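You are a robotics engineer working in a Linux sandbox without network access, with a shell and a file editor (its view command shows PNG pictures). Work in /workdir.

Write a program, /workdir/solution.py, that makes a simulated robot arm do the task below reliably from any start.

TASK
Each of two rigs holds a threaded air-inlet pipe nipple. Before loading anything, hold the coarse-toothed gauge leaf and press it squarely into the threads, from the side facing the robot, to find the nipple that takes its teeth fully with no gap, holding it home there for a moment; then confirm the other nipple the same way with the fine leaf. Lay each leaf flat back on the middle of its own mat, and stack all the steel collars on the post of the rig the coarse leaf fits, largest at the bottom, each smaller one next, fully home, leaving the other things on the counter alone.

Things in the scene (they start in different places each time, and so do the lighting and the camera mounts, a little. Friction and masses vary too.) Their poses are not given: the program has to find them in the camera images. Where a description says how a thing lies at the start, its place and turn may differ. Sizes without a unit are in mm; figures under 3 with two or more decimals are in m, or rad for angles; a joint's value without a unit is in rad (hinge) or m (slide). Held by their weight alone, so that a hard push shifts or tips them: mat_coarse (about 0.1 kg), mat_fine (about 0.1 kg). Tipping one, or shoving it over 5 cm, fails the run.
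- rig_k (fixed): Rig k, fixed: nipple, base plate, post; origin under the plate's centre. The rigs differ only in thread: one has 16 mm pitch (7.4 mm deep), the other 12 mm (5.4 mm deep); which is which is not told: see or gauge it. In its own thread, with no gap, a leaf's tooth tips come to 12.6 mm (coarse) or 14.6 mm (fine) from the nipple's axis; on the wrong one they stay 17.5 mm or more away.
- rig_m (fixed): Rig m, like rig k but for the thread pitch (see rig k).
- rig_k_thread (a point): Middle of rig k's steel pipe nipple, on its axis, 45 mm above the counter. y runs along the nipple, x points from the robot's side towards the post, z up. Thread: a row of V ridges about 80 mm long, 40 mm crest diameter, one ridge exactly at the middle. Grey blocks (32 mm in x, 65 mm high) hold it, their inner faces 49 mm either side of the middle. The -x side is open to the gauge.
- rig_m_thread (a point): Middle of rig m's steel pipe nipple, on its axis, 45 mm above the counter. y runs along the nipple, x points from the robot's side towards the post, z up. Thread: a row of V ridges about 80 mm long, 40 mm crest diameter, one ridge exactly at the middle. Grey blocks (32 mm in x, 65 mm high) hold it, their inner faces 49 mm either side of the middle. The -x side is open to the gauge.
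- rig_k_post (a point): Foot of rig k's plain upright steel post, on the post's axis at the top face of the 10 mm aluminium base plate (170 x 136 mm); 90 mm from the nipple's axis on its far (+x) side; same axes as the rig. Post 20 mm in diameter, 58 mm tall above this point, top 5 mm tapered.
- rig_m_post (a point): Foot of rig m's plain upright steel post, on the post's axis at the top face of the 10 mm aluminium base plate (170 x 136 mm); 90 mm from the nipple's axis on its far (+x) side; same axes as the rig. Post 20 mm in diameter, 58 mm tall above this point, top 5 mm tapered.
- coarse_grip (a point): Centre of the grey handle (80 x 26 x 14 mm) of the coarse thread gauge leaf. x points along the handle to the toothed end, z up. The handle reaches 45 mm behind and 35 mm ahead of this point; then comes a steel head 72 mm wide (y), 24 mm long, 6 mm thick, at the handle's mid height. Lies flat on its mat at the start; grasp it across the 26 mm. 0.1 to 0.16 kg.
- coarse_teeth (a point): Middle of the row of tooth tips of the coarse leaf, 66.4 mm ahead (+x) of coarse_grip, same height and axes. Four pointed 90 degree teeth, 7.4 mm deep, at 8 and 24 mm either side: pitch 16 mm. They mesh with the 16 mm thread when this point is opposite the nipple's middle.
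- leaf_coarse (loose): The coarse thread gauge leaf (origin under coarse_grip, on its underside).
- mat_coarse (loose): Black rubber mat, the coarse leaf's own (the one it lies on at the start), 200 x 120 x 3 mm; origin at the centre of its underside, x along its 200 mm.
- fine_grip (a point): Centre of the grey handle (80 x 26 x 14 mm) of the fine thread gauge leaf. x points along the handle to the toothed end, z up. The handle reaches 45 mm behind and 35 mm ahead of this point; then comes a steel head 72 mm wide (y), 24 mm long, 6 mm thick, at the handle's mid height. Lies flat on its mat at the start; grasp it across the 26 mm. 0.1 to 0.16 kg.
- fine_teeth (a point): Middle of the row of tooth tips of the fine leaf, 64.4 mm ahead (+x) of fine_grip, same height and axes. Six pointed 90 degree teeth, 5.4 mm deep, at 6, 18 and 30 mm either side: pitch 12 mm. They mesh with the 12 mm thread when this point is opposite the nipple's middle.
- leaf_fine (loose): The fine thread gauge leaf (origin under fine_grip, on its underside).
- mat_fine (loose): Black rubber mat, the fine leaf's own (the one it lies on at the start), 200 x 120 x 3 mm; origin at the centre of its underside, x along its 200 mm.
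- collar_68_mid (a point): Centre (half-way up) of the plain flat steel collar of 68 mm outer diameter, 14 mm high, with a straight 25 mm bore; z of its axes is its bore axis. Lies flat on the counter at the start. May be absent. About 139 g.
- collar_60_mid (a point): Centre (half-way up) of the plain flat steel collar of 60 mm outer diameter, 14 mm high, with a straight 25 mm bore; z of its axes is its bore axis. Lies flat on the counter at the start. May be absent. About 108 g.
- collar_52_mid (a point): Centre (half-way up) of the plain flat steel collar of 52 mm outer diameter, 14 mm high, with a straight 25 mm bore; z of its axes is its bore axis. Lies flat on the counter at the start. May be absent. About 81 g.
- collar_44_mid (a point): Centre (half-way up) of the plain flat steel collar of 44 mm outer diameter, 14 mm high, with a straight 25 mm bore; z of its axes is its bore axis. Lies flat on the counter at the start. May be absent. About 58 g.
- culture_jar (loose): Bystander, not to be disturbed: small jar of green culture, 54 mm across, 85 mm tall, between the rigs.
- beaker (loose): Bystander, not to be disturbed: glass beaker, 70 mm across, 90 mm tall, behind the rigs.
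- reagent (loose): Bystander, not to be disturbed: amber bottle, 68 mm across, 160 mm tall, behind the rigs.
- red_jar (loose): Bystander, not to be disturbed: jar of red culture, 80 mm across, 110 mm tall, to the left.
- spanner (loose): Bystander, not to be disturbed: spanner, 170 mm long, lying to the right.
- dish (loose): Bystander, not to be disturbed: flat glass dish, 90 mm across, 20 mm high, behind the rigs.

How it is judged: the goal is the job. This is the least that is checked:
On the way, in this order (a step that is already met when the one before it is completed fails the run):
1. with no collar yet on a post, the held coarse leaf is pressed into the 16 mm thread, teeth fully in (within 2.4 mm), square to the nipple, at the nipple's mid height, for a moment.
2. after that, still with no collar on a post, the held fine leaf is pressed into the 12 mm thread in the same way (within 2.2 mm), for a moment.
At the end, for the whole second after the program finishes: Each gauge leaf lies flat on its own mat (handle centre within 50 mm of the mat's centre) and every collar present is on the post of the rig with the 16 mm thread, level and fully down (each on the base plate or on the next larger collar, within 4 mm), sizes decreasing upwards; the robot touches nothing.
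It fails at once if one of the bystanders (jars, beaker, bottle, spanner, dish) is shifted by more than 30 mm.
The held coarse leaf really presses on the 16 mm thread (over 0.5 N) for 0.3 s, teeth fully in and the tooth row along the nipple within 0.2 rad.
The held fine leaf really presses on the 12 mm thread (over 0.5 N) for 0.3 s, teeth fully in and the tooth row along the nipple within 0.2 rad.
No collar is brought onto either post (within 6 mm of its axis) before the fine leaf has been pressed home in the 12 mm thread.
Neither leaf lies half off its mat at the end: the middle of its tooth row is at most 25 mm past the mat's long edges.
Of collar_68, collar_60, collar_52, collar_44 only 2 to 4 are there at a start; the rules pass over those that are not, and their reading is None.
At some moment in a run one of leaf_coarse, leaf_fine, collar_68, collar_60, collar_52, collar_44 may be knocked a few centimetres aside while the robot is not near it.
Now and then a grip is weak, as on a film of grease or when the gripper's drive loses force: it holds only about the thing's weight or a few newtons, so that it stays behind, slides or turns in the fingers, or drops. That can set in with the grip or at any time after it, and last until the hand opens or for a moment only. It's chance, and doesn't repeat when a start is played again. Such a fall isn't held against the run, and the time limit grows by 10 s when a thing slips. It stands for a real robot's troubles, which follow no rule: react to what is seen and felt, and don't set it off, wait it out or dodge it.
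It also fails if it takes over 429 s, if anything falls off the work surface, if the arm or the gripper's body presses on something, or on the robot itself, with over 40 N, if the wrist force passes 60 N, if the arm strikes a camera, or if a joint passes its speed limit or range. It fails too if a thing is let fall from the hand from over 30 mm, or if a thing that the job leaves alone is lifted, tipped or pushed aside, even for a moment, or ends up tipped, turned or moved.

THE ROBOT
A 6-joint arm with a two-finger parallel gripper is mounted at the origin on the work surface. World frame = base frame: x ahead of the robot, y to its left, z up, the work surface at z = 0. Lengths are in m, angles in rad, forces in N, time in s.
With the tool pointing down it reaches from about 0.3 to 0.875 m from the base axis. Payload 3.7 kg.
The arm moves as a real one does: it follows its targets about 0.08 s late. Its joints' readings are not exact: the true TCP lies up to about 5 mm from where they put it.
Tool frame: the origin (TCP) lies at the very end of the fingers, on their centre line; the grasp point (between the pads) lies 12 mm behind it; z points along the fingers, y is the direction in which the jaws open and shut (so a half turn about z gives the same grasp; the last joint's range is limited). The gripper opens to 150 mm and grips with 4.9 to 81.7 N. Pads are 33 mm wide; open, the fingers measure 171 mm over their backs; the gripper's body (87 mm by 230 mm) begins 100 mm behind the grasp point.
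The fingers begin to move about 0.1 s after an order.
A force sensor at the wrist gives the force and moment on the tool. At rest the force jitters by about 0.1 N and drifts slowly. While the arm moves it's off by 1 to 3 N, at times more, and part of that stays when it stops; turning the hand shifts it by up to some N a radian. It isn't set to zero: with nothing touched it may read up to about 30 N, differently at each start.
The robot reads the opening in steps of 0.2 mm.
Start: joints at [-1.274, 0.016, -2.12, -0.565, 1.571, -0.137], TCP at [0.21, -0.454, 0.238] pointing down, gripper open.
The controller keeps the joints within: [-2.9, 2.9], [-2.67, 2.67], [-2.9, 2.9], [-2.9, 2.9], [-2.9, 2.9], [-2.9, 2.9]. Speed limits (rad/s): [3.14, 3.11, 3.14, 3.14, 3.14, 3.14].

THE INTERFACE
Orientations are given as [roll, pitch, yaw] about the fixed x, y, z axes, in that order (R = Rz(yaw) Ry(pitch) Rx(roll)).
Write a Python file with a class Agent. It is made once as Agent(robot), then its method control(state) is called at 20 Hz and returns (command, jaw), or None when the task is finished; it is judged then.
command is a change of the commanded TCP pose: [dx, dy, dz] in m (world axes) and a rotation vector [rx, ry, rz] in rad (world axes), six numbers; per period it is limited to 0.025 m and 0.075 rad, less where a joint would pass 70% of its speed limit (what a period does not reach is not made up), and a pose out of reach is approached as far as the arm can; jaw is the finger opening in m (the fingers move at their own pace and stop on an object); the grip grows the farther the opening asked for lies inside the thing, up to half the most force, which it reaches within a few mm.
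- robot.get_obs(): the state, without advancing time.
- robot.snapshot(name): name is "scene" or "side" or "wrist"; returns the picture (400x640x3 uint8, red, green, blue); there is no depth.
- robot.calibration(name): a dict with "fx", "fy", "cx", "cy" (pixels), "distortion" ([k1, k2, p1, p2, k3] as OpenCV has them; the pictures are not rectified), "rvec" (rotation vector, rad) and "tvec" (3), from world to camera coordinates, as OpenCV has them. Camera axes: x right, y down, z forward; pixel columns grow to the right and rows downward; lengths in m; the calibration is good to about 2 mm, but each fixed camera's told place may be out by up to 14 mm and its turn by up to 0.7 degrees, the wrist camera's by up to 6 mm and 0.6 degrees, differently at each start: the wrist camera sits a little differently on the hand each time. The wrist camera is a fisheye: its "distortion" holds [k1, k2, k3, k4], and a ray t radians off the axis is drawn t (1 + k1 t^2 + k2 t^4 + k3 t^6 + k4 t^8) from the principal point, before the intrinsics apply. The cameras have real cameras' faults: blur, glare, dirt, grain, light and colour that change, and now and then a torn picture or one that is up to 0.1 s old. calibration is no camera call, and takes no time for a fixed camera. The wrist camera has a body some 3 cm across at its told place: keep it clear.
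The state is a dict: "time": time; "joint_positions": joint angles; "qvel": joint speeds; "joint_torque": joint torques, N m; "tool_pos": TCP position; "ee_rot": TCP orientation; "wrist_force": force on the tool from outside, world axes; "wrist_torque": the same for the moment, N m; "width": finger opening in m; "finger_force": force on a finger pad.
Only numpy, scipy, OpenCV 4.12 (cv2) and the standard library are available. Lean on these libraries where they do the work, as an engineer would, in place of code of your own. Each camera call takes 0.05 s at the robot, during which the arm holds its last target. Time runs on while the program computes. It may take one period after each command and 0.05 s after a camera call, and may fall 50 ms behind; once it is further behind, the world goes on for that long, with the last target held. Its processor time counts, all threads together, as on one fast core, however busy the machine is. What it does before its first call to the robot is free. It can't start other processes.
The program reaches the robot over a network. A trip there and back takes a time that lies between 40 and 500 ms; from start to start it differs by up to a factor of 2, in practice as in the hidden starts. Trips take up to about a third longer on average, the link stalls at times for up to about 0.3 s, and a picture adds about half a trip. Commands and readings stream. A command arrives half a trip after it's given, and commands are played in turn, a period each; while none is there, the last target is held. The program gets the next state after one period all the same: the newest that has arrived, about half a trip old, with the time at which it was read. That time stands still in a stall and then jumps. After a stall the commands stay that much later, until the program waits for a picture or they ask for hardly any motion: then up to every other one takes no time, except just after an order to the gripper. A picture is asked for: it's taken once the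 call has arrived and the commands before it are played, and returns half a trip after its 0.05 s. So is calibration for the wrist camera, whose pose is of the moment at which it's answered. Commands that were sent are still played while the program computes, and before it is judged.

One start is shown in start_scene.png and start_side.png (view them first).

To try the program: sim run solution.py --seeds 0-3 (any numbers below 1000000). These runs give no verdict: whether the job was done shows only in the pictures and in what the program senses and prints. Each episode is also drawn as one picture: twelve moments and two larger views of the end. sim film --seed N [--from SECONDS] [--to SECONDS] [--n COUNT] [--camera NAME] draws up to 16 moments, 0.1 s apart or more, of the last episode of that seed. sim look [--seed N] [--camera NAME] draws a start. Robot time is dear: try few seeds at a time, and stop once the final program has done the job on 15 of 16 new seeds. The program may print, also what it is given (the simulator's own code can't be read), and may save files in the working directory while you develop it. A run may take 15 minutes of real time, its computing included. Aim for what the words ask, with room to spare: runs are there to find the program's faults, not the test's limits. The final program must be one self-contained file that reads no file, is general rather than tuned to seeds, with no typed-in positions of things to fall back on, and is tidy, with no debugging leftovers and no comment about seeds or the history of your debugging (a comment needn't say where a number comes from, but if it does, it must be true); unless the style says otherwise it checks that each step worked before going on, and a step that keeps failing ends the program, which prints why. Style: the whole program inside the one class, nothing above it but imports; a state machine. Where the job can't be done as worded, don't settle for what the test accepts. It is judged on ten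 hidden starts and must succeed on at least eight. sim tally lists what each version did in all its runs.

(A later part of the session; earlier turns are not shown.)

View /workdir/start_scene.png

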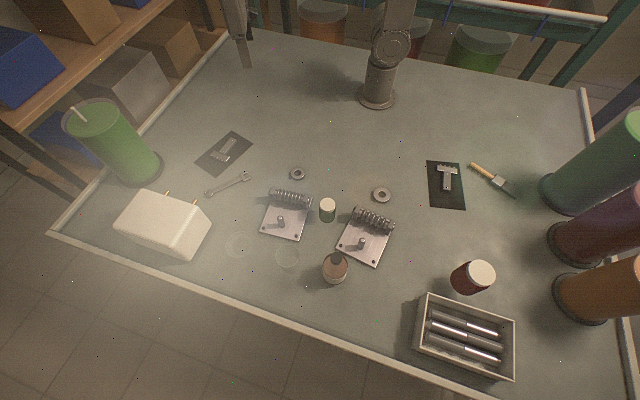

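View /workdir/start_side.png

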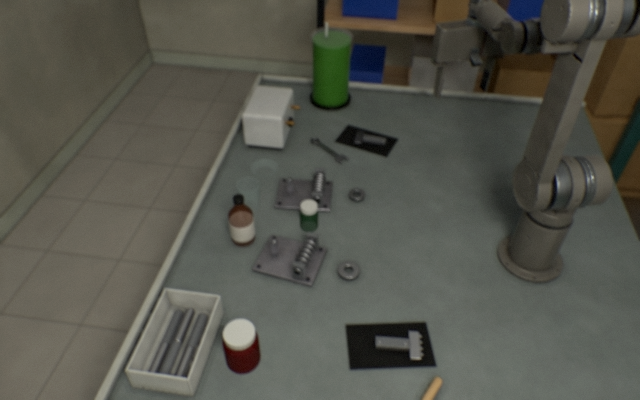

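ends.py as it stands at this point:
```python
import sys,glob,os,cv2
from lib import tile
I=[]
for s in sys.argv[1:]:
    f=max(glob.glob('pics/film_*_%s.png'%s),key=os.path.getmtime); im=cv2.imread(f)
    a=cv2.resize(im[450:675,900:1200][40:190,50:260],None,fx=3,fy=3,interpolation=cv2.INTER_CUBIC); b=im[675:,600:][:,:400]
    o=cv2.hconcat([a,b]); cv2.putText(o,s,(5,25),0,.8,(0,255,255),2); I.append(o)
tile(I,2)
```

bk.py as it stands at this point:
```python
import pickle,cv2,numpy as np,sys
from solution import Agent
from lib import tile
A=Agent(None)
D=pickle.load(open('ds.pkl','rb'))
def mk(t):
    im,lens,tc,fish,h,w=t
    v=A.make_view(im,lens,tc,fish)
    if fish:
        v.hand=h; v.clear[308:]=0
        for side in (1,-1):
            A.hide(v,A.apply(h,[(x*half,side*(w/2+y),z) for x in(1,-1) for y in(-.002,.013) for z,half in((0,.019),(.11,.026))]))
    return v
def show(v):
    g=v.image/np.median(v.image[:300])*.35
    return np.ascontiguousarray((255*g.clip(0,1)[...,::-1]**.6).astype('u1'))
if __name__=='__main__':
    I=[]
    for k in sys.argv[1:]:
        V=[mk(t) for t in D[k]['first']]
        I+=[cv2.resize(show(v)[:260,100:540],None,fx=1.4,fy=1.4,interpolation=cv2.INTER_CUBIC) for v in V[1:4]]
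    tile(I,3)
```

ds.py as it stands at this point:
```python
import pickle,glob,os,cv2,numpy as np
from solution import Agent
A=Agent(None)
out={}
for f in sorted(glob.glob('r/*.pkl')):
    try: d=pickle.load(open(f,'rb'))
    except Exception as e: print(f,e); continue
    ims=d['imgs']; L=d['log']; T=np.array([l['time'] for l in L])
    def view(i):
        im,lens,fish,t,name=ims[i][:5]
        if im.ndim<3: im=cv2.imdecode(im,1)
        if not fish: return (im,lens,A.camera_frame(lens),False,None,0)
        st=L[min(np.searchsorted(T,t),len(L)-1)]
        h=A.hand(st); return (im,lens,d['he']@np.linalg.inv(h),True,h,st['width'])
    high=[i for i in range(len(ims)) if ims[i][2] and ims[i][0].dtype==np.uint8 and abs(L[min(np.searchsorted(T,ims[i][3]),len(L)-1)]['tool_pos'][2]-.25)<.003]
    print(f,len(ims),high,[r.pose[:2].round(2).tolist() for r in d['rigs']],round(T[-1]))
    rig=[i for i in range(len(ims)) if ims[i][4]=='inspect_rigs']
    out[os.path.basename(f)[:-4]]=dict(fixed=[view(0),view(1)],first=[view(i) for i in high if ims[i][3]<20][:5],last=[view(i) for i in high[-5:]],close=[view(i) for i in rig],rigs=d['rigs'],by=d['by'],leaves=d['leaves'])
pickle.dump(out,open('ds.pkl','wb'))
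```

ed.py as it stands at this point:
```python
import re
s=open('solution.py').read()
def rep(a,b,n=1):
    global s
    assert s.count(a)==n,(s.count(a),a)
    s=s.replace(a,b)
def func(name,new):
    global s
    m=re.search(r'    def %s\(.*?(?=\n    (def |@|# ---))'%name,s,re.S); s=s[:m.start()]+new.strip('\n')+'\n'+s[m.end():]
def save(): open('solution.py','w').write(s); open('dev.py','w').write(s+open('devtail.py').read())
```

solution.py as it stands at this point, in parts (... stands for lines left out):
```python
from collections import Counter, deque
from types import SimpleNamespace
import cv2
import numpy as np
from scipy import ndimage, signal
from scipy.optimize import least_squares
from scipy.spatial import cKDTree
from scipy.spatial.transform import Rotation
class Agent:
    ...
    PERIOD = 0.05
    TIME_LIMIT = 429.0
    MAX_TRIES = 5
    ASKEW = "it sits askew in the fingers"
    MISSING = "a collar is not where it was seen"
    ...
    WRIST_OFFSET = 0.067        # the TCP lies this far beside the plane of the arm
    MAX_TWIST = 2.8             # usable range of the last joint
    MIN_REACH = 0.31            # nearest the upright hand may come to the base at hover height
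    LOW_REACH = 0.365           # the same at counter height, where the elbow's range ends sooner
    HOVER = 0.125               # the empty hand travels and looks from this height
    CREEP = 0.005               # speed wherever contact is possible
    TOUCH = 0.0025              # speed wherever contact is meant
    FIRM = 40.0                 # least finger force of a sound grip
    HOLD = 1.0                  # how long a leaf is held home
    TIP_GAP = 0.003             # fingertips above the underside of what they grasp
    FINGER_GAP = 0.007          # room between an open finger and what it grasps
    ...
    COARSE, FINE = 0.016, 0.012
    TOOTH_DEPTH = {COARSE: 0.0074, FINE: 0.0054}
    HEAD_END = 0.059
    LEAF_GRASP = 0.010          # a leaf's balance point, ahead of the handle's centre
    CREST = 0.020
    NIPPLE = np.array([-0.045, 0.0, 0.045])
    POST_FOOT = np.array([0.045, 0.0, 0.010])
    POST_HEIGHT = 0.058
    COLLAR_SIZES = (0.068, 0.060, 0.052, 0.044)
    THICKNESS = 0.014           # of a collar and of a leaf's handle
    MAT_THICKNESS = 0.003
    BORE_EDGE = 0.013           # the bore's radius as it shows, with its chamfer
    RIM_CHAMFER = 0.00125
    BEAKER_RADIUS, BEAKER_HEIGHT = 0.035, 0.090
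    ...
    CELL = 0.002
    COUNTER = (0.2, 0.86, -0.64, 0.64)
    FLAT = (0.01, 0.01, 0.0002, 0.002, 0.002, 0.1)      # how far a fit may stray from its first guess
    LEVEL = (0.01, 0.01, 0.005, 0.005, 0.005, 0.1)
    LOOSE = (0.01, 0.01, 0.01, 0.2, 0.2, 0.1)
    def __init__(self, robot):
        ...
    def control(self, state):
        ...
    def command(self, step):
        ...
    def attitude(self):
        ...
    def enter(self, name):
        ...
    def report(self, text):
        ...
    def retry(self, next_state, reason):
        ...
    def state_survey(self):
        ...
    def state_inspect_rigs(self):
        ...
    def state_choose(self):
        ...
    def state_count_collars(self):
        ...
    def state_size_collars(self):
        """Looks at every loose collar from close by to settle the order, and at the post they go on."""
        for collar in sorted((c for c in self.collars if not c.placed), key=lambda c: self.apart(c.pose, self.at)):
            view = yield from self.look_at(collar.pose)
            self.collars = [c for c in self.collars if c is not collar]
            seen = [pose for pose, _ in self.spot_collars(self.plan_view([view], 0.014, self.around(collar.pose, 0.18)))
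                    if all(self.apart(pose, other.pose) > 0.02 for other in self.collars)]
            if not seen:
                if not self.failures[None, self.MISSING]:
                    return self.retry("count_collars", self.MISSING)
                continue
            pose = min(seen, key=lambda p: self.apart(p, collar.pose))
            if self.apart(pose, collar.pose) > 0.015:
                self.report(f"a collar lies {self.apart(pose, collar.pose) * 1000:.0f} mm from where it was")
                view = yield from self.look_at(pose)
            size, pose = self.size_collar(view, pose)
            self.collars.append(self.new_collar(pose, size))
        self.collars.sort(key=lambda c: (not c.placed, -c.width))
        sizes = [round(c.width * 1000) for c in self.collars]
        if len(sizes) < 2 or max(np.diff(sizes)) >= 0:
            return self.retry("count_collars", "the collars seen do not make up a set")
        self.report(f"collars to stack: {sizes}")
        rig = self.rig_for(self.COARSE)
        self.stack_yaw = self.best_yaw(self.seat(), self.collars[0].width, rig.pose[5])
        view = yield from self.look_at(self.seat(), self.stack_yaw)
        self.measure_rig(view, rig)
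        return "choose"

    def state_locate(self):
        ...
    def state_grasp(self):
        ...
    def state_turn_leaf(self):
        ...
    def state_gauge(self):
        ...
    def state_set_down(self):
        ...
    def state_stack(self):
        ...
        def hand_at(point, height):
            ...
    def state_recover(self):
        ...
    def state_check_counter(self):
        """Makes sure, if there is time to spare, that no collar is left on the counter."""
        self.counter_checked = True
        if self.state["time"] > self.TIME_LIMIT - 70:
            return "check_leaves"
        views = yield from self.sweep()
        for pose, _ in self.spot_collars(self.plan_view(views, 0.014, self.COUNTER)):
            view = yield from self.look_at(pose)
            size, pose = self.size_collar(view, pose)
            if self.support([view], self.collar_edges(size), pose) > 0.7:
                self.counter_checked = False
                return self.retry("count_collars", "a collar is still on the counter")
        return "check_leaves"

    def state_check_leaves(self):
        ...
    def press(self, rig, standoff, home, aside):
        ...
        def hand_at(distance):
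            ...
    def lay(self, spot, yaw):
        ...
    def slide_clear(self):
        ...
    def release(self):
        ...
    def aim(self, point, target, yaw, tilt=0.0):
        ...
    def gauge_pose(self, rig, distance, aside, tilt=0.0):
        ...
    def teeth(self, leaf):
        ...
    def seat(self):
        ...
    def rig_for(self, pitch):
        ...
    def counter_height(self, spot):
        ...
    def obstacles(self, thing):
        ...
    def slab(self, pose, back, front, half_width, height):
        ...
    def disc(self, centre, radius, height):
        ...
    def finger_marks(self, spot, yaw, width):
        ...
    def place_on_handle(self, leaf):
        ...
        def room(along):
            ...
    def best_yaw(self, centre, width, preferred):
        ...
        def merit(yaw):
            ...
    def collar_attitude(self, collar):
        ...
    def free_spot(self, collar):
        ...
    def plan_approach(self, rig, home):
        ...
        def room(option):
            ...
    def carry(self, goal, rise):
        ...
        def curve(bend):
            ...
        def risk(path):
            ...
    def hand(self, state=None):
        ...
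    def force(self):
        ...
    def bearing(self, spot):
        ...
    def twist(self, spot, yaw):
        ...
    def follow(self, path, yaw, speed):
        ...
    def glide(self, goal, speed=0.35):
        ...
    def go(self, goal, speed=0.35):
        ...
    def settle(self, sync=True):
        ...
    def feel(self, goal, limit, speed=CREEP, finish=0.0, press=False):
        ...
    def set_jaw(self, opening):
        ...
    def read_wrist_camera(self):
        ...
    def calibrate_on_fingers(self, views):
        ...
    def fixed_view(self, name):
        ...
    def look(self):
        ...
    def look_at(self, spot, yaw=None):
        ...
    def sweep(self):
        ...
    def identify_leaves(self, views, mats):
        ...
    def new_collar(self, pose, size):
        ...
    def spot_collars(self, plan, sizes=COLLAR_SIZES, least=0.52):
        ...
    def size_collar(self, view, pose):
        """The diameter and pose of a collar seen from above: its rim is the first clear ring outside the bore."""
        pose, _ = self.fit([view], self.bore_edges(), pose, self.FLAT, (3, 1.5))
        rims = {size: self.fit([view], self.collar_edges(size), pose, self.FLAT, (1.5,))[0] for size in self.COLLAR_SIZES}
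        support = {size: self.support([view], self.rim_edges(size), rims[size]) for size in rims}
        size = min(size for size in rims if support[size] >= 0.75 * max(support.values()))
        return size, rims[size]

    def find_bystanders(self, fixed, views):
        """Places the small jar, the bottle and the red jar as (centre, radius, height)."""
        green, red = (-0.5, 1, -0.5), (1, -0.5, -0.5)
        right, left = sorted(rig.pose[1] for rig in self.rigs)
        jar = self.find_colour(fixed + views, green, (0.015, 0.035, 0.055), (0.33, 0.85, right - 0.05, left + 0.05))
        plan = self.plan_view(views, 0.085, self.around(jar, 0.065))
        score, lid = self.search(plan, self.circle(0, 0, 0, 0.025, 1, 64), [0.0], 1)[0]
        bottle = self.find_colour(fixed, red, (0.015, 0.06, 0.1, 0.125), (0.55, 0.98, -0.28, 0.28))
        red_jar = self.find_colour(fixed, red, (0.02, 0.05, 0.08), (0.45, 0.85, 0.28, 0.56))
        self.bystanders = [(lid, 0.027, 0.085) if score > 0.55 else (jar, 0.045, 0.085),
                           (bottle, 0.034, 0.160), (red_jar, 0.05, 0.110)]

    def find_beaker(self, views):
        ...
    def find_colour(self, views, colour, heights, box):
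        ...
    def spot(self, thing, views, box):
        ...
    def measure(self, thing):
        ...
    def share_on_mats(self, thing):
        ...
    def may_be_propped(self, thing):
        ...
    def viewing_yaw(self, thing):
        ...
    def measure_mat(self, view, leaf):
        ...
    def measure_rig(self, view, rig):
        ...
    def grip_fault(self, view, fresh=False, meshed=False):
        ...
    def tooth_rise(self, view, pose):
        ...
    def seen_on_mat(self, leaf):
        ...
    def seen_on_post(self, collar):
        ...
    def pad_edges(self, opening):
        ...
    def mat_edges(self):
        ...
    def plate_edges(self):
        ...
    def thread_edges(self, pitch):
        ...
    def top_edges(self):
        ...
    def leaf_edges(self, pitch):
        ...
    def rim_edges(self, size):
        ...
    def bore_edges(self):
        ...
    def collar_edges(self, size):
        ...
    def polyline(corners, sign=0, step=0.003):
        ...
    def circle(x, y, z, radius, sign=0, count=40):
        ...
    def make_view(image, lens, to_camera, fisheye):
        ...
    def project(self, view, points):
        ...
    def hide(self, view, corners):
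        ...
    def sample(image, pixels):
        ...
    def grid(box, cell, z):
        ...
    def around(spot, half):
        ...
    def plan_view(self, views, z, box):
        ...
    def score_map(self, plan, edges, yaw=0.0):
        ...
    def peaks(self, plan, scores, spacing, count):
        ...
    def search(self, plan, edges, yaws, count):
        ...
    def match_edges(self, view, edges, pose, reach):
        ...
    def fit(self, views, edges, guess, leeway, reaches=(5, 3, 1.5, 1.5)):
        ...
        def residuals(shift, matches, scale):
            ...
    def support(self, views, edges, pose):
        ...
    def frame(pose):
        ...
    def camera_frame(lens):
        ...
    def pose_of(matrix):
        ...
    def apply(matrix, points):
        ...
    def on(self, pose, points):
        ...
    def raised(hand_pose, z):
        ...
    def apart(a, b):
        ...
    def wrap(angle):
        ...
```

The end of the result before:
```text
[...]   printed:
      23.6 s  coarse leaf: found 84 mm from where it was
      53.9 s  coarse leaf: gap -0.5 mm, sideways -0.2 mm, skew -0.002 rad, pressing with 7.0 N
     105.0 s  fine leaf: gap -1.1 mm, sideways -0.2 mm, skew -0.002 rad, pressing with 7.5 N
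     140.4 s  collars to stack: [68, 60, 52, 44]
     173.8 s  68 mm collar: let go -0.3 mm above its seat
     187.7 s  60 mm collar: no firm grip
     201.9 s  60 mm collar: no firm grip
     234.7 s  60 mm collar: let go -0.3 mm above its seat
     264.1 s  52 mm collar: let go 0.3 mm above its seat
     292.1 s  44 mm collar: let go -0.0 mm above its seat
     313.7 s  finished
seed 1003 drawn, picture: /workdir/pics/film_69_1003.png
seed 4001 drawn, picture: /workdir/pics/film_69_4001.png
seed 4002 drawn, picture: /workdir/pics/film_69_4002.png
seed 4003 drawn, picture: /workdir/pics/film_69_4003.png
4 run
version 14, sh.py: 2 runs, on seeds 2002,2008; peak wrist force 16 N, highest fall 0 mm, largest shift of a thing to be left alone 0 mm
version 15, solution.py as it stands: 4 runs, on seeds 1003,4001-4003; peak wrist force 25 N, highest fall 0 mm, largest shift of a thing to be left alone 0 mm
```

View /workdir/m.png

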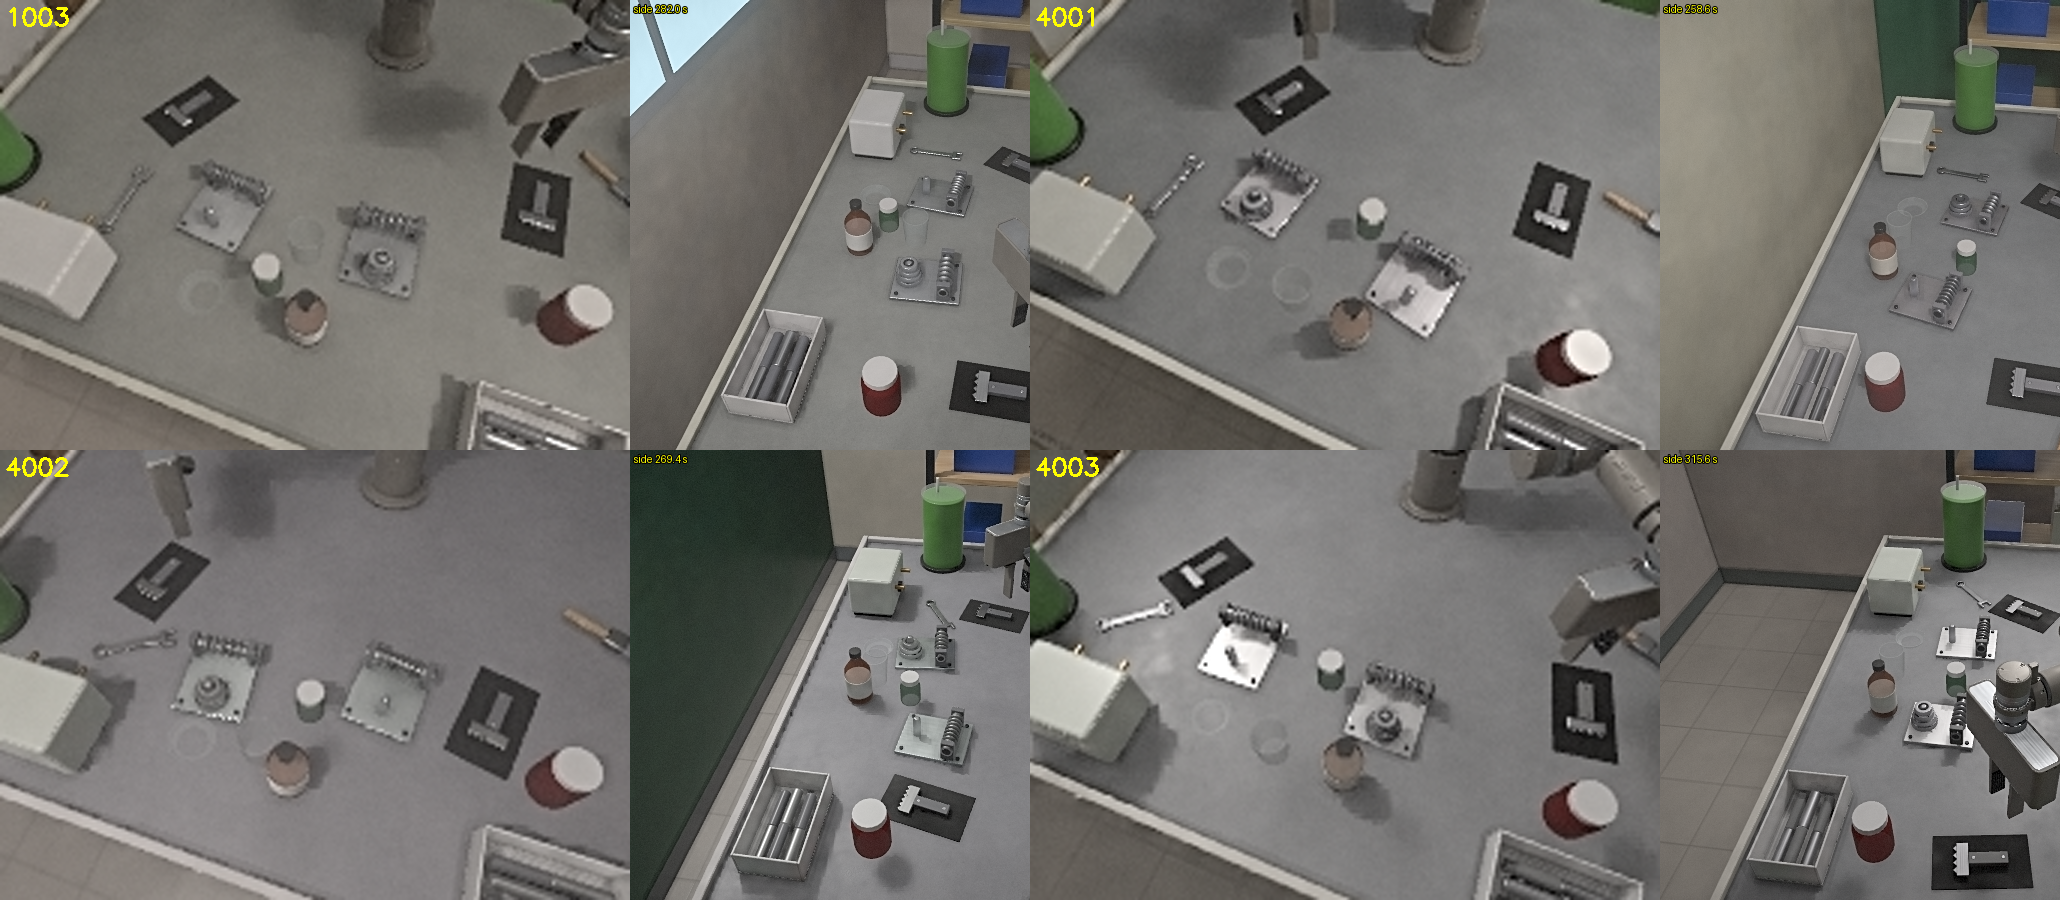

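```bash
cd /workdir && sim run solution.py --seeds 4004-4007 2>&1; sim tally | tail -1; python3 ends.py 4004 4005 4006 4007
```

View /workdir/m.png

```text
seed 4004: ran (216.69 s, 4.19 s of it while the program computed)
  peaks (forces smoothed over 0.04 s; joint_speed as a share of its limit): {'wrist_N': 20.55, 'joint_speed': 0.32}
  printed:
      49.4 s  coarse leaf: gap 0.5 mm, sideways 0.0 mm, skew -0.001 rad, pressing with 8.4 N
      94.2 s  fine leaf: gap -0.2 mm, sideways -0.3 mm, skew -0.000 rad, pressing with 6.7 N
     126.5 s  collars to stack: [68, 60]
     159.8 s  68 mm collar: let go 0.2 mm above its seat
     192.8 s  60 mm collar: let go 1.9 mm above its seat
     214.7 s  finished
seed 4005: ran (247.25 s, 4.22 s of it while the program computed)
  peaks (forces smoothed over 0.04 s; joint_speed as a share of its limit): {'wrist_N': 16.93, 'joint_speed': 0.39}
  printed:
      50.6 s  coarse leaf: gap -0.3 mm, sideways 0.1 mm, skew -0.001 rad, pressing with 7.3 N
      79.2 s  fine leaf: no firm grip
     108.7 s  fine leaf: gap 0.4 mm, sideways -0.3 mm, skew -0.001 rad, pressing with 7.5 N
     149.9 s  the collars seen do not make up a set
     173.7 s  the collars seen do not make up a set
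     197.5 s  the collars seen do not make up a set
     221.5 s  the collars seen do not make up a set
     245.4 s  giving up after 5 tries: the collars seen do not make up a set
seed 4006: ran (237.92 s, 4.17 s of it while the program computed)
  peaks (forces smoothed over 0.04 s; joint_speed as a share of its limit): {'wrist_N': 13.69, 'joint_speed': 0.38}
  printed:
      47.4 s  coarse leaf: gap 0.4 mm, sideways 0.2 mm, skew -0.001 rad, pressing with 7.1 N
      90.8 s  fine leaf: gap -0.3 mm, sideways -0.2 mm, skew 0.001 rad, pressing with 6.5 N
     122.4 s  collars to stack: [60, 52, 44]
     154.9 s  60 mm collar: let go 0.1 mm above its seat
     184.7 s  52 mm collar: let go 0.5 mm above its seat
     214.7 s  44 mm collar: let go 0.5 mm above its seat
     236.1 s  finished
seed 4007: ran (247.71 s, 4.37 s of it while the program computed)
  peaks (forces smoothed over 0.04 s; joint_speed as a share of its limit): {'wrist_N': 16.36, 'joint_speed': 0.36}
  printed:
      50.6 s  coarse leaf: gap 0.5 mm, sideways -0.1 mm, skew 0.001 rad, pressing with 6.5 N
      99.1 s  fine leaf: gap -0.1 mm, sideways -0.1 mm, skew -0.000 rad, pressing with 6.7 N
     132.7 s  collars to stack: [68, 52, 44]
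     164.8 s  68 mm collar: let go -0.7 mm above its seat
     194.9 s  52 mm collar: let go -0.2 mm above its seat
     225.2 s  44 mm collar: let go -0.5 mm above its seat
     245.8 s  finished
seed 4004 drawn, picture: /workdir/pics/film_73_4004.png
seed 4005 drawn, picture: /workdir/pics/film_73_4005.png
seed 4006 drawn, picture: /workdir/pics/film_73_4006.png
seed 4007 drawn, picture: /workdir/pics/film_73_4007.png
4 run
version 15, solution.py as it stands: 8 runs, on seeds 1003,4001-4007; peak wrist force 25 N, highest fall 0 mm, largest shift of a thing to be left alone 0 mm
```

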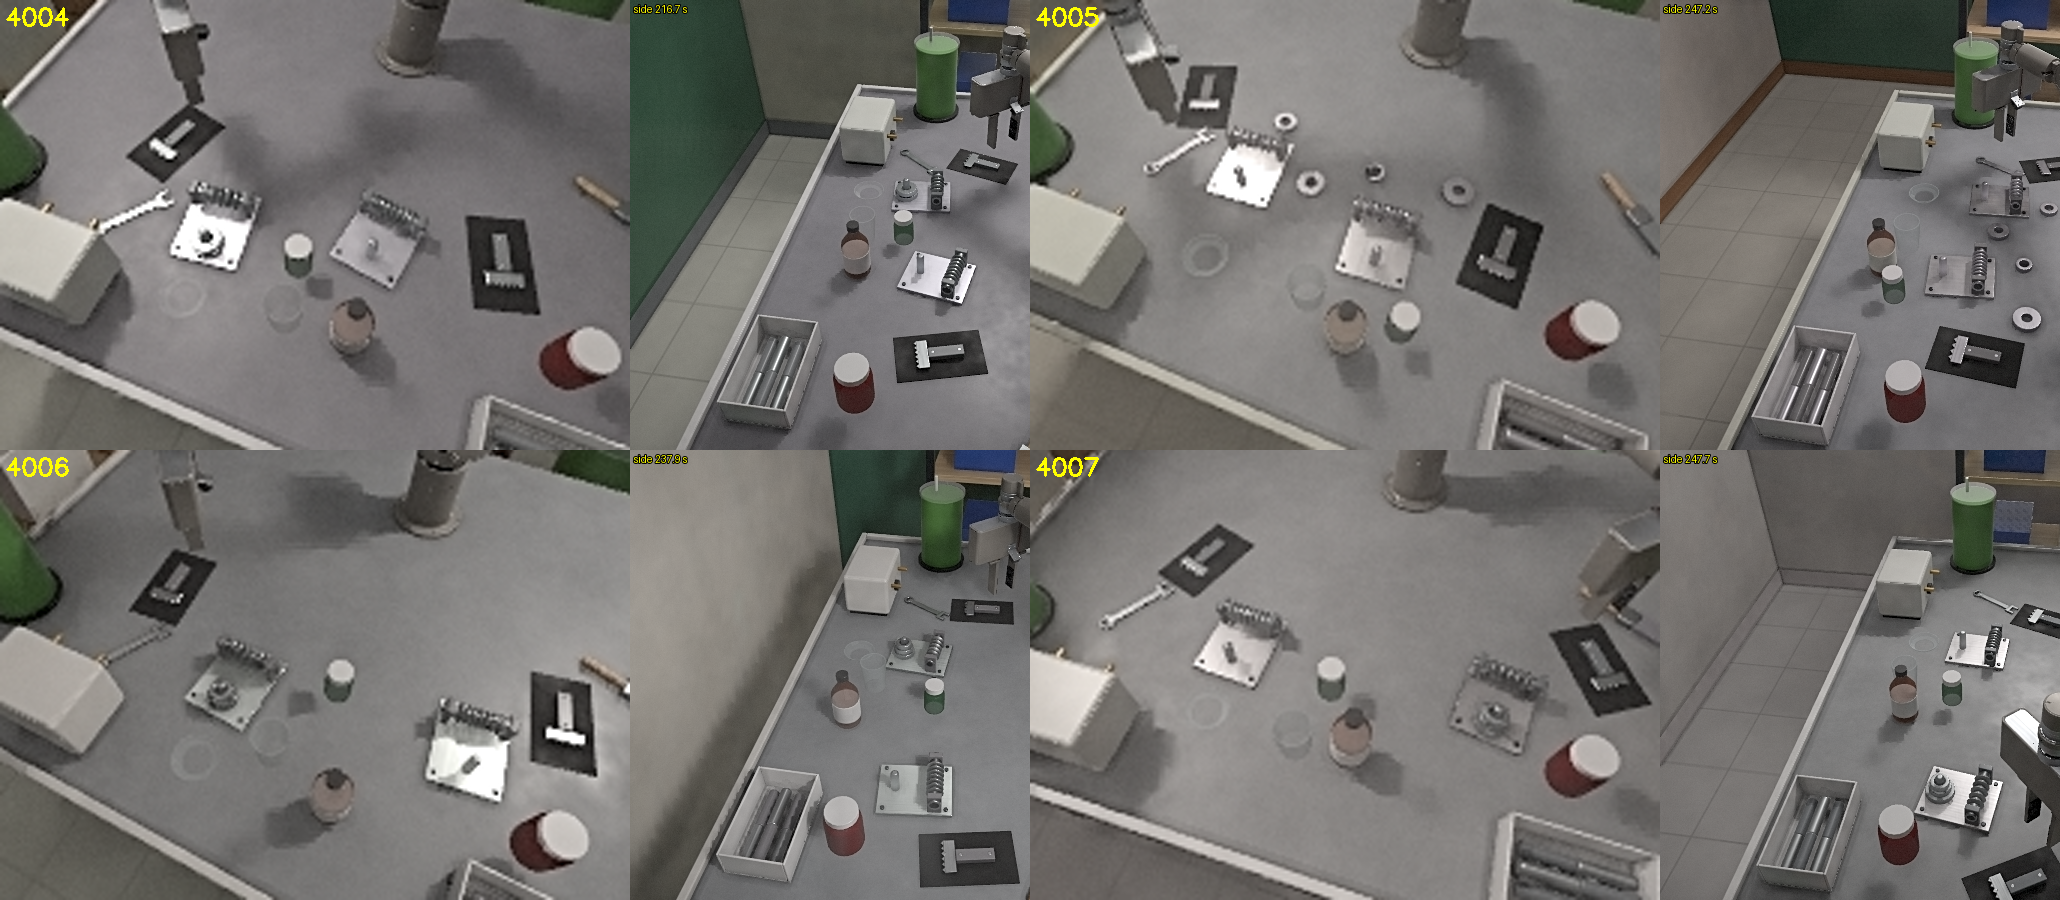

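```bash
cd /workdir && cat > cc_tail.py <<'E'

B2=Agent
class Agent(B2):
    def state_choose(s):
        yield np.zeros(4)
        return 'count_collars' if s.stack_yaw is None and not s.failures else 'done'
    def retry(s,n,r):
        super().retry(n,r); return 'done'
    def spot_collars(s,plan,*a):
        r=super().spot_collars(plan,*a)
        bore=s.score_map(plan,s.bore_edges()).clip(0); sc=[np.sqrt(bore*s.score_map(plan,s.rim_edges(z)).clip(0)) for z in s.COLLAR_SIZES]
        print('spot',[(round(float(q),2),p.round(3).tolist(),int(i)) for q,p,i in s.peaks(plan,sc,.035,6) if q>.4]); return r
    def size_collar(s,view,pose):
        z,p=super().size_collar(view,pose)
        print('size',z,p[:2].round(3),'bore',round(s.support([view],s.bore_edges(),p),2),[round(s.support([view],s.rim_edges(k),p),2) for k in s.COLLAR_SIZES]); return z,p
E
cat dev.py cc_tail.py > cc.py; sim run cc.py --seeds 4005
```

```text
seed 4005: ran (45.7 s, 3.45 s of it while the program computed)
  peaks (forces smoothed over 0.04 s; joint_speed as a share of its limit): {'wrist_N': 0.87, 'joint_speed': 0.27}
  printed:
    spot [(0.95, [0.438, -0.016], 3), (0.93, [0.422, 0.16], 0), (0.9, [0.38, -0.25], 2), (0.82, [0.514, -0.134], 1), (0.53, [0.602, -0.466], 3)]
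    spot [(0.9, [0.38, -0.252], 2), (0.88, [0.422, 0.16], 0), (0.87, [0.438, -0.016], 3), (0.83, [0.514, -0.134], 1), (0.53, [0.602, -0.466], 3)]
    spot [(0.91, [0.422, 0.162], 0), (0.59, [0.44, -0.014], 3)]
    size 0.068 [0.422 0.163] bore 0.96 [np.float64(0.85), np.float64(0.07), np.float64(0.06), np.float64(0.06)]
    spot [(0.92, [0.438, -0.014], 3), (0.92, [0.516, -0.132], 1), (0.47, [0.42, 0.162], 0)]
    size 0.044 [ 0.438 -0.014] bore 0.96 [np.float64(0.04), np.float64(0.06), np.float64(0.29), np.float64(0.9)]
    spot [(0.92, [0.382, -0.252], 2), (0.91, [0.514, -0.132], 1), (0.87, [0.438, -0.016], 3), (0.43, [0.472, -0.27], 0)]
    size 0.06 [ 0.515 -0.132] bore 0.92 [np.float64(0.31), np.float64(0.87), np.float64(0.1), np.float64(0.16)]
    spot [(0.95, [0.38, -0.25], 2), (0.86, [0.514, -0.132], 1), (0.43, [0.49, -0.266], 2)]
    size 0.052 [ 0.381 -0.25 ] bore 0.92 [np.float64(0.06), np.float64(0.4), np.float64(0.93), np.float64(0.09)]
    spot [(0.57, [0.604, -0.468], 3)]
    size 0.044 [ 0.603 -0.467] bore 0.82 [np.float64(0.03), np.float64(0.03), np.float64(0.02), np.float64(0.31)]
      43.8 s  the collars seen do not make up a set
    log 3701593 lag 0.3
seed 4005 drawn, picture: /workdir/pics/film_74_4005.png
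1 run
```

```bash
cd /workdir && cat > rs.py <<'E'
from bk import *
import glob
res=[]
for f in sorted(glob.glob('r/*.pkl')):
    d=pickle.load(open(f,'rb')); seen=set(); row=[]
    for ft in d['fits']:
        if ft['who']=='size_collar' and len(ft['edges'])==36:
            i,tc,h,cl=ft['views'][0]; im,lens=d['imgs'][i][:2]
            if im.ndim<3: im=cv2.imdecode(im,1)
            v=A.make_view(im,lens,tc,True); v.clear=np.unpackbits(cl)[:400*640].reshape(400,640).astype('f4')
            z,p=A.size_collar(v,ft['guess']); row.append((round(z*1000),round(float(A.support([v],A.rim_edges(z),p)),2)))
    print(f,row)
d=pickle.load(open('r/3701593.pkl','rb')); print(d['by'],[r.pose[:2] for r in d['rigs']])
E
python3 rs.py; python3 ds.py >/dev/null; cat > jb.py <<'E'
from bk import *
for k in D:
    V=[mk(t) for t in D[k]['fixed']+D[k]['first']]; r,l=sorted(g.pose[1] for g in D[k]['rigs'])
    a=A.find_colour(V,(-.5,1,-.5),(.015,.035,.055),(.33,.85,r-.05,l+.05)); b=A.find_colour(V,(-.5,1,-.5),(.015,.035,.055),(.33,.88,r-.2,l+.2))
    print(k,a[:2],b[:2],'DIFF' if A.apart(a,b)>.01 else '')
E
python3 jb.py
```

```text
r/2493997.pkl []
r/2523018.pkl []
r/2531551.pkl []
r/2543634.pkl [(44, 0.89), (60, 0.87)]
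r/2553807.pkl [(44, 0.87), (68, 0.88), (52, 0.88), (60, 0.86)]
r/2650278.pkl []
r/2654511.pkl [(44, 0.89), (60, 0.89)]
r/2656735.pkl [(52, 0.84), (44, 0.85)]
r/2660433.pkl [(68, 0.84), (44, 0.83)]
r/2722368.pkl [(68, 0.89), (44, 0.9)]
r/2727252.pkl [(60, 0.88), (68, 0.88)]
r/2727502.pkl [(60, 0.84), (44, 0.84)]
r/2797523.pkl [(44, 0.84), (60, 0.86)]
r/2799585.pkl [(44, 0.91), (52, 0.91)]
r/2803335.pkl [(44, 0.96), (52, 0.95), (68, 0.94), (60, 0.92), (44, 0.3)]
r/2803929.pkl [(52, 0.88), (44, 0.87), (60, 0.87), (68, 0.88)]
r/2860654.pkl []
r/2876085.pkl [(68, 0.88), (60, 0.9)]
r/2877478.pkl [(60, 0.85), (44, 0.86)]
r/3306428.pkl [(68, 0.89), (44, 0.91)]
r/3306994.pkl [(60, 0.92), (44, 0.89)]
r/3328860.pkl [(44, 0.84), (68, 0.84)]
r/3565523.pkl []
r/3567589.pkl []
r/3701593.pkl [(68, 0.85), (44, 0.9), (60, 0.87), (52, 0.93), (44, 0.31)]
[(array([0.747, 0.132, 0.   , 0.   , 0.   , 0.   ]), 0.027, 0.085), (array([0.81, 0.04, 0.  ]), 0.034, 0.16), (array([0.66, 0.43, 0.  ]), 0.05, 0.11), (array([ 0.7461, -0.0413]), 0.035, 0.09)] [array([0.593 , 0.0467]), array([ 0.5231, -0.2694])]
2493997 [ 0.625  -0.0086] [ 0.625  -0.0086] 
2523018 [ 0.475 -0.053] [ 0.475 -0.053] 
2531551 [ 0.64   -0.0136] [ 0.64   -0.0136] 
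2543634 [0.575  0.0183] [0.575  0.0183] 
2553807 [ 0.585  -0.0092] [ 0.585  -0.0092] 
2650278 [ 0.475  -0.0529] [ 0.475  -0.0529] 
2654511 [0.475  0.1013] [0.475  0.1013] 
2656735 [0.5    0.1255] [0.5    0.1155] 
2660433 [ 0.64   -0.0137] [ 0.64   -0.0137] 
2722368 [ 0.475  -0.0529] [ 0.475  -0.0529] 
2727252 [0.52   0.0485] [0.52   0.0485] 
2727502 [0.715  0.1327] [0.715  0.1327] 
2797523 [ 0.625  -0.0088] [ 0.625  -0.0088] 
2799585 [ 0.51   -0.0047] [ 0.51   -0.0047] 
2803335 [ 0.485  -0.0923] [ 0.485  -0.0923] 
2803929 [ 0.72   -0.0671] [ 0.72   -0.0671] 
2860654 [ 0.48   -0.0529] [ 0.48   -0.0529] 
2876085 [0.52   0.0484] [0.52   0.0484] 
2877478 [ 0.605  -0.0023] [ 0.605  -0.0023] 
3306428 [ 0.48  -0.053] [ 0.48  -0.053] 
3306994 [0.475  0.1013] [0.475  0.1013] 
3328860 [ 0.64   -0.0137] [ 0.64   -0.0137] 
3565523 [0.475  0.0431] [0.475  0.0431] 
3567589 [ 0.485  -0.1417] [ 0.485  -0.1417] 
3701593 [0.72   0.0956] [0.74   0.1306] DIFF
```

```bash
cd /workdir && cat > e11.py <<'E'
import ed
from ed import rep,func
rep('''        """The diameter and pose of a collar seen from above: its rim is the first clear ring outside the bore."""
''','''        """The diameter and pose of a collar seen from above: its rim is the first clear ring outside the bore.

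        The diameter is None if there is no such rim, as with the spanner's ring end.
        """
''')
rep('''        return size, rims[size]
''','''        return size if max(support.values()) > 0.5 else None, rims[size]
''')
rep('''            self.collars.append(self.new_collar(pose, size))
''','''            if size:
                self.collars.append(self.new_collar(pose, size))
''')
rep('''            size, pose = self.size_collar(view, pose)
            if self.support([view], self.collar_edges(size), pose) > 0.7:
''','''            if self.size_collar(view, pose)[0]:
''')
rep("(0.33, 0.85, right - 0.05, left + 0.05)","(0.33, 0.88, right - 0.2, left + 0.2)")
ed.save()
E
python3 e11.py; awk 'length>122' solution.py; md5sum solution.py; sim run solution.py --seeds 4005,5001-5003 2>&1; sim tally | tail -1; python3 ends.py 4005 5001 5002 5003
```

View /workdir/m.png

```text
        spots = np.vstack([(self.LOW_REACH + out) * np.c_[np.cos(angles), np.sin(angles)] for out in (0.025, 0.05, 0.075)])
61784d5d3d8eccf75bd2eed025bb7f42  solution.py
seed 4005: ran (319.4 s, 4.58 s of it while the program computed)
  peaks (forces smoothed over 0.04 s; joint_speed as a share of its limit): {'wrist_N': 24.56, 'joint_speed': 0.39}
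  printed:
      33.3 s  coarse leaf: it sits askew in the fingers
      71.2 s  coarse leaf: gap -2.2 mm, sideways -0.6 mm, skew -0.003 rad, pressing with 4.6 N
     117.7 s  fine leaf: gap 0.4 mm, sideways -0.1 mm, skew -0.001 rad, pressing with 7.9 N
     158.4 s  collars to stack: [68, 60, 52, 44]
     191.1 s  68 mm collar: let go 0.2 mm above its seat
     222.7 s  60 mm collar: let go 0.0 mm above its seat
     251.3 s  52 mm collar: let go 0.2 mm above its seat
     264.0 s  44 mm collar: no firm grip
     292.1 s  44 mm collar: let go 0.2 mm above its seat
     317.3 s  finished
seed 5001: ran (263.67 s, 4.84 s of it while the program computed)
  peaks (forces smoothed over 0.04 s; joint_speed as a share of its limit): {'wrist_N': 22.42, 'joint_speed': 0.37}
  printed:
      52.8 s  coarse leaf: gap -0.8 mm, sideways -0.1 mm, skew -0.003 rad, pressing with 8.0 N
      88.5 s  fine leaf: raising the handle by 0.5 rad to clear the jar
     105.7 s  fine leaf: gap 1.2 mm, sideways 0.0 mm, skew 0.002 rad, pressing with 7.1 N
     142.3 s  collars to stack: [60, 52]
     175.7 s  60 mm collar: let go 0.6 mm above its seat
     207.6 s  52 mm collar: let go 0.4 mm above its seat
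     225.6 s  coarse leaf: found 76 mm from where it was
     227.7 s  coarse leaf: it has been moved from the middle of its mat
     240.3 s  coarse leaf: it lay awkwardly, so it is laid flat in the open
     261.6 s  finished
seed 5002: ran (285.51 s, 4.44 s of it while the program computed)
  peaks (forces smoothed over 0.04 s; joint_speed as a share of its limit): {'wrist_N': 15.48, 'joint_speed': 0.37}
  printed:
      50.9 s  coarse leaf: gap -0.7 mm, sideways -0.1 mm, skew 0.001 rad, pressing with 6.8 N
      79.6 s  fine leaf: no firm grip
     108.0 s  fine leaf: gap -0.0 mm, sideways 0.0 mm, skew -0.000 rad, pressing with 7.3 N
     143.6 s  collars to stack: [68, 60, 52, 44]
     175.6 s  68 mm collar: let go 1.2 mm above its seat
     205.9 s  60 mm collar: let go 0.9 mm above its seat
     234.2 s  52 mm collar: let go 1.2 mm above its seat
     262.5 s  44 mm collar: let go 1.4 mm above its seat
     283.6 s  finished
seed 5003: ran (300.07 s, 4.9 s of it while the program computed)
  peaks (forces smoothed over 0.04 s; joint_speed as a share of its limit): {'wrist_N': 22.47, 'joint_speed': 0.38}
  printed:
      49.0 s  coarse leaf: gap 0.8 mm, sideways 0.3 mm, skew -0.000 rad, pressing with 7.8 N
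      92.0 s  fine leaf: gap 0.4 mm, sideways -0.3 mm, skew -0.000 rad, pressing with 7.0 N
     128.0 s  collars to stack: [68, 52, 44]
     161.5 s  68 mm collar: let go 0.1 mm above its seat
     192.6 s  52 mm collar: let go -0.0 mm above its seat
     206.7 s  44 mm collar: no firm grip
     238.3 s  44 mm collar: let go 0.1 mm above its seat
     261.5 s  coarse leaf: found 73 mm from where it was
     263.7 s  coarse leaf: it has been moved from the middle of its mat
     277.7 s  coarse leaf: it lay awkwardly, so it is laid flat in the open
     298.0 s  finished
seed 4005 drawn, picture: /workdir/pics/film_78_4005.png
seed 5001 drawn, picture: /workdir/pics/film_78_5001.png
seed 5002 drawn, picture: /workdir/pics/film_78_5002.png
seed 5003 drawn, picture: /workdir/pics/film_78_5003.png
4 run
version 17, solution.py as it stands: 4 runs, on seeds 4005,5001-5003; peak wrist force 25 N, highest fall 0 mm, largest shift of a thing to be left alone 0 mm
```

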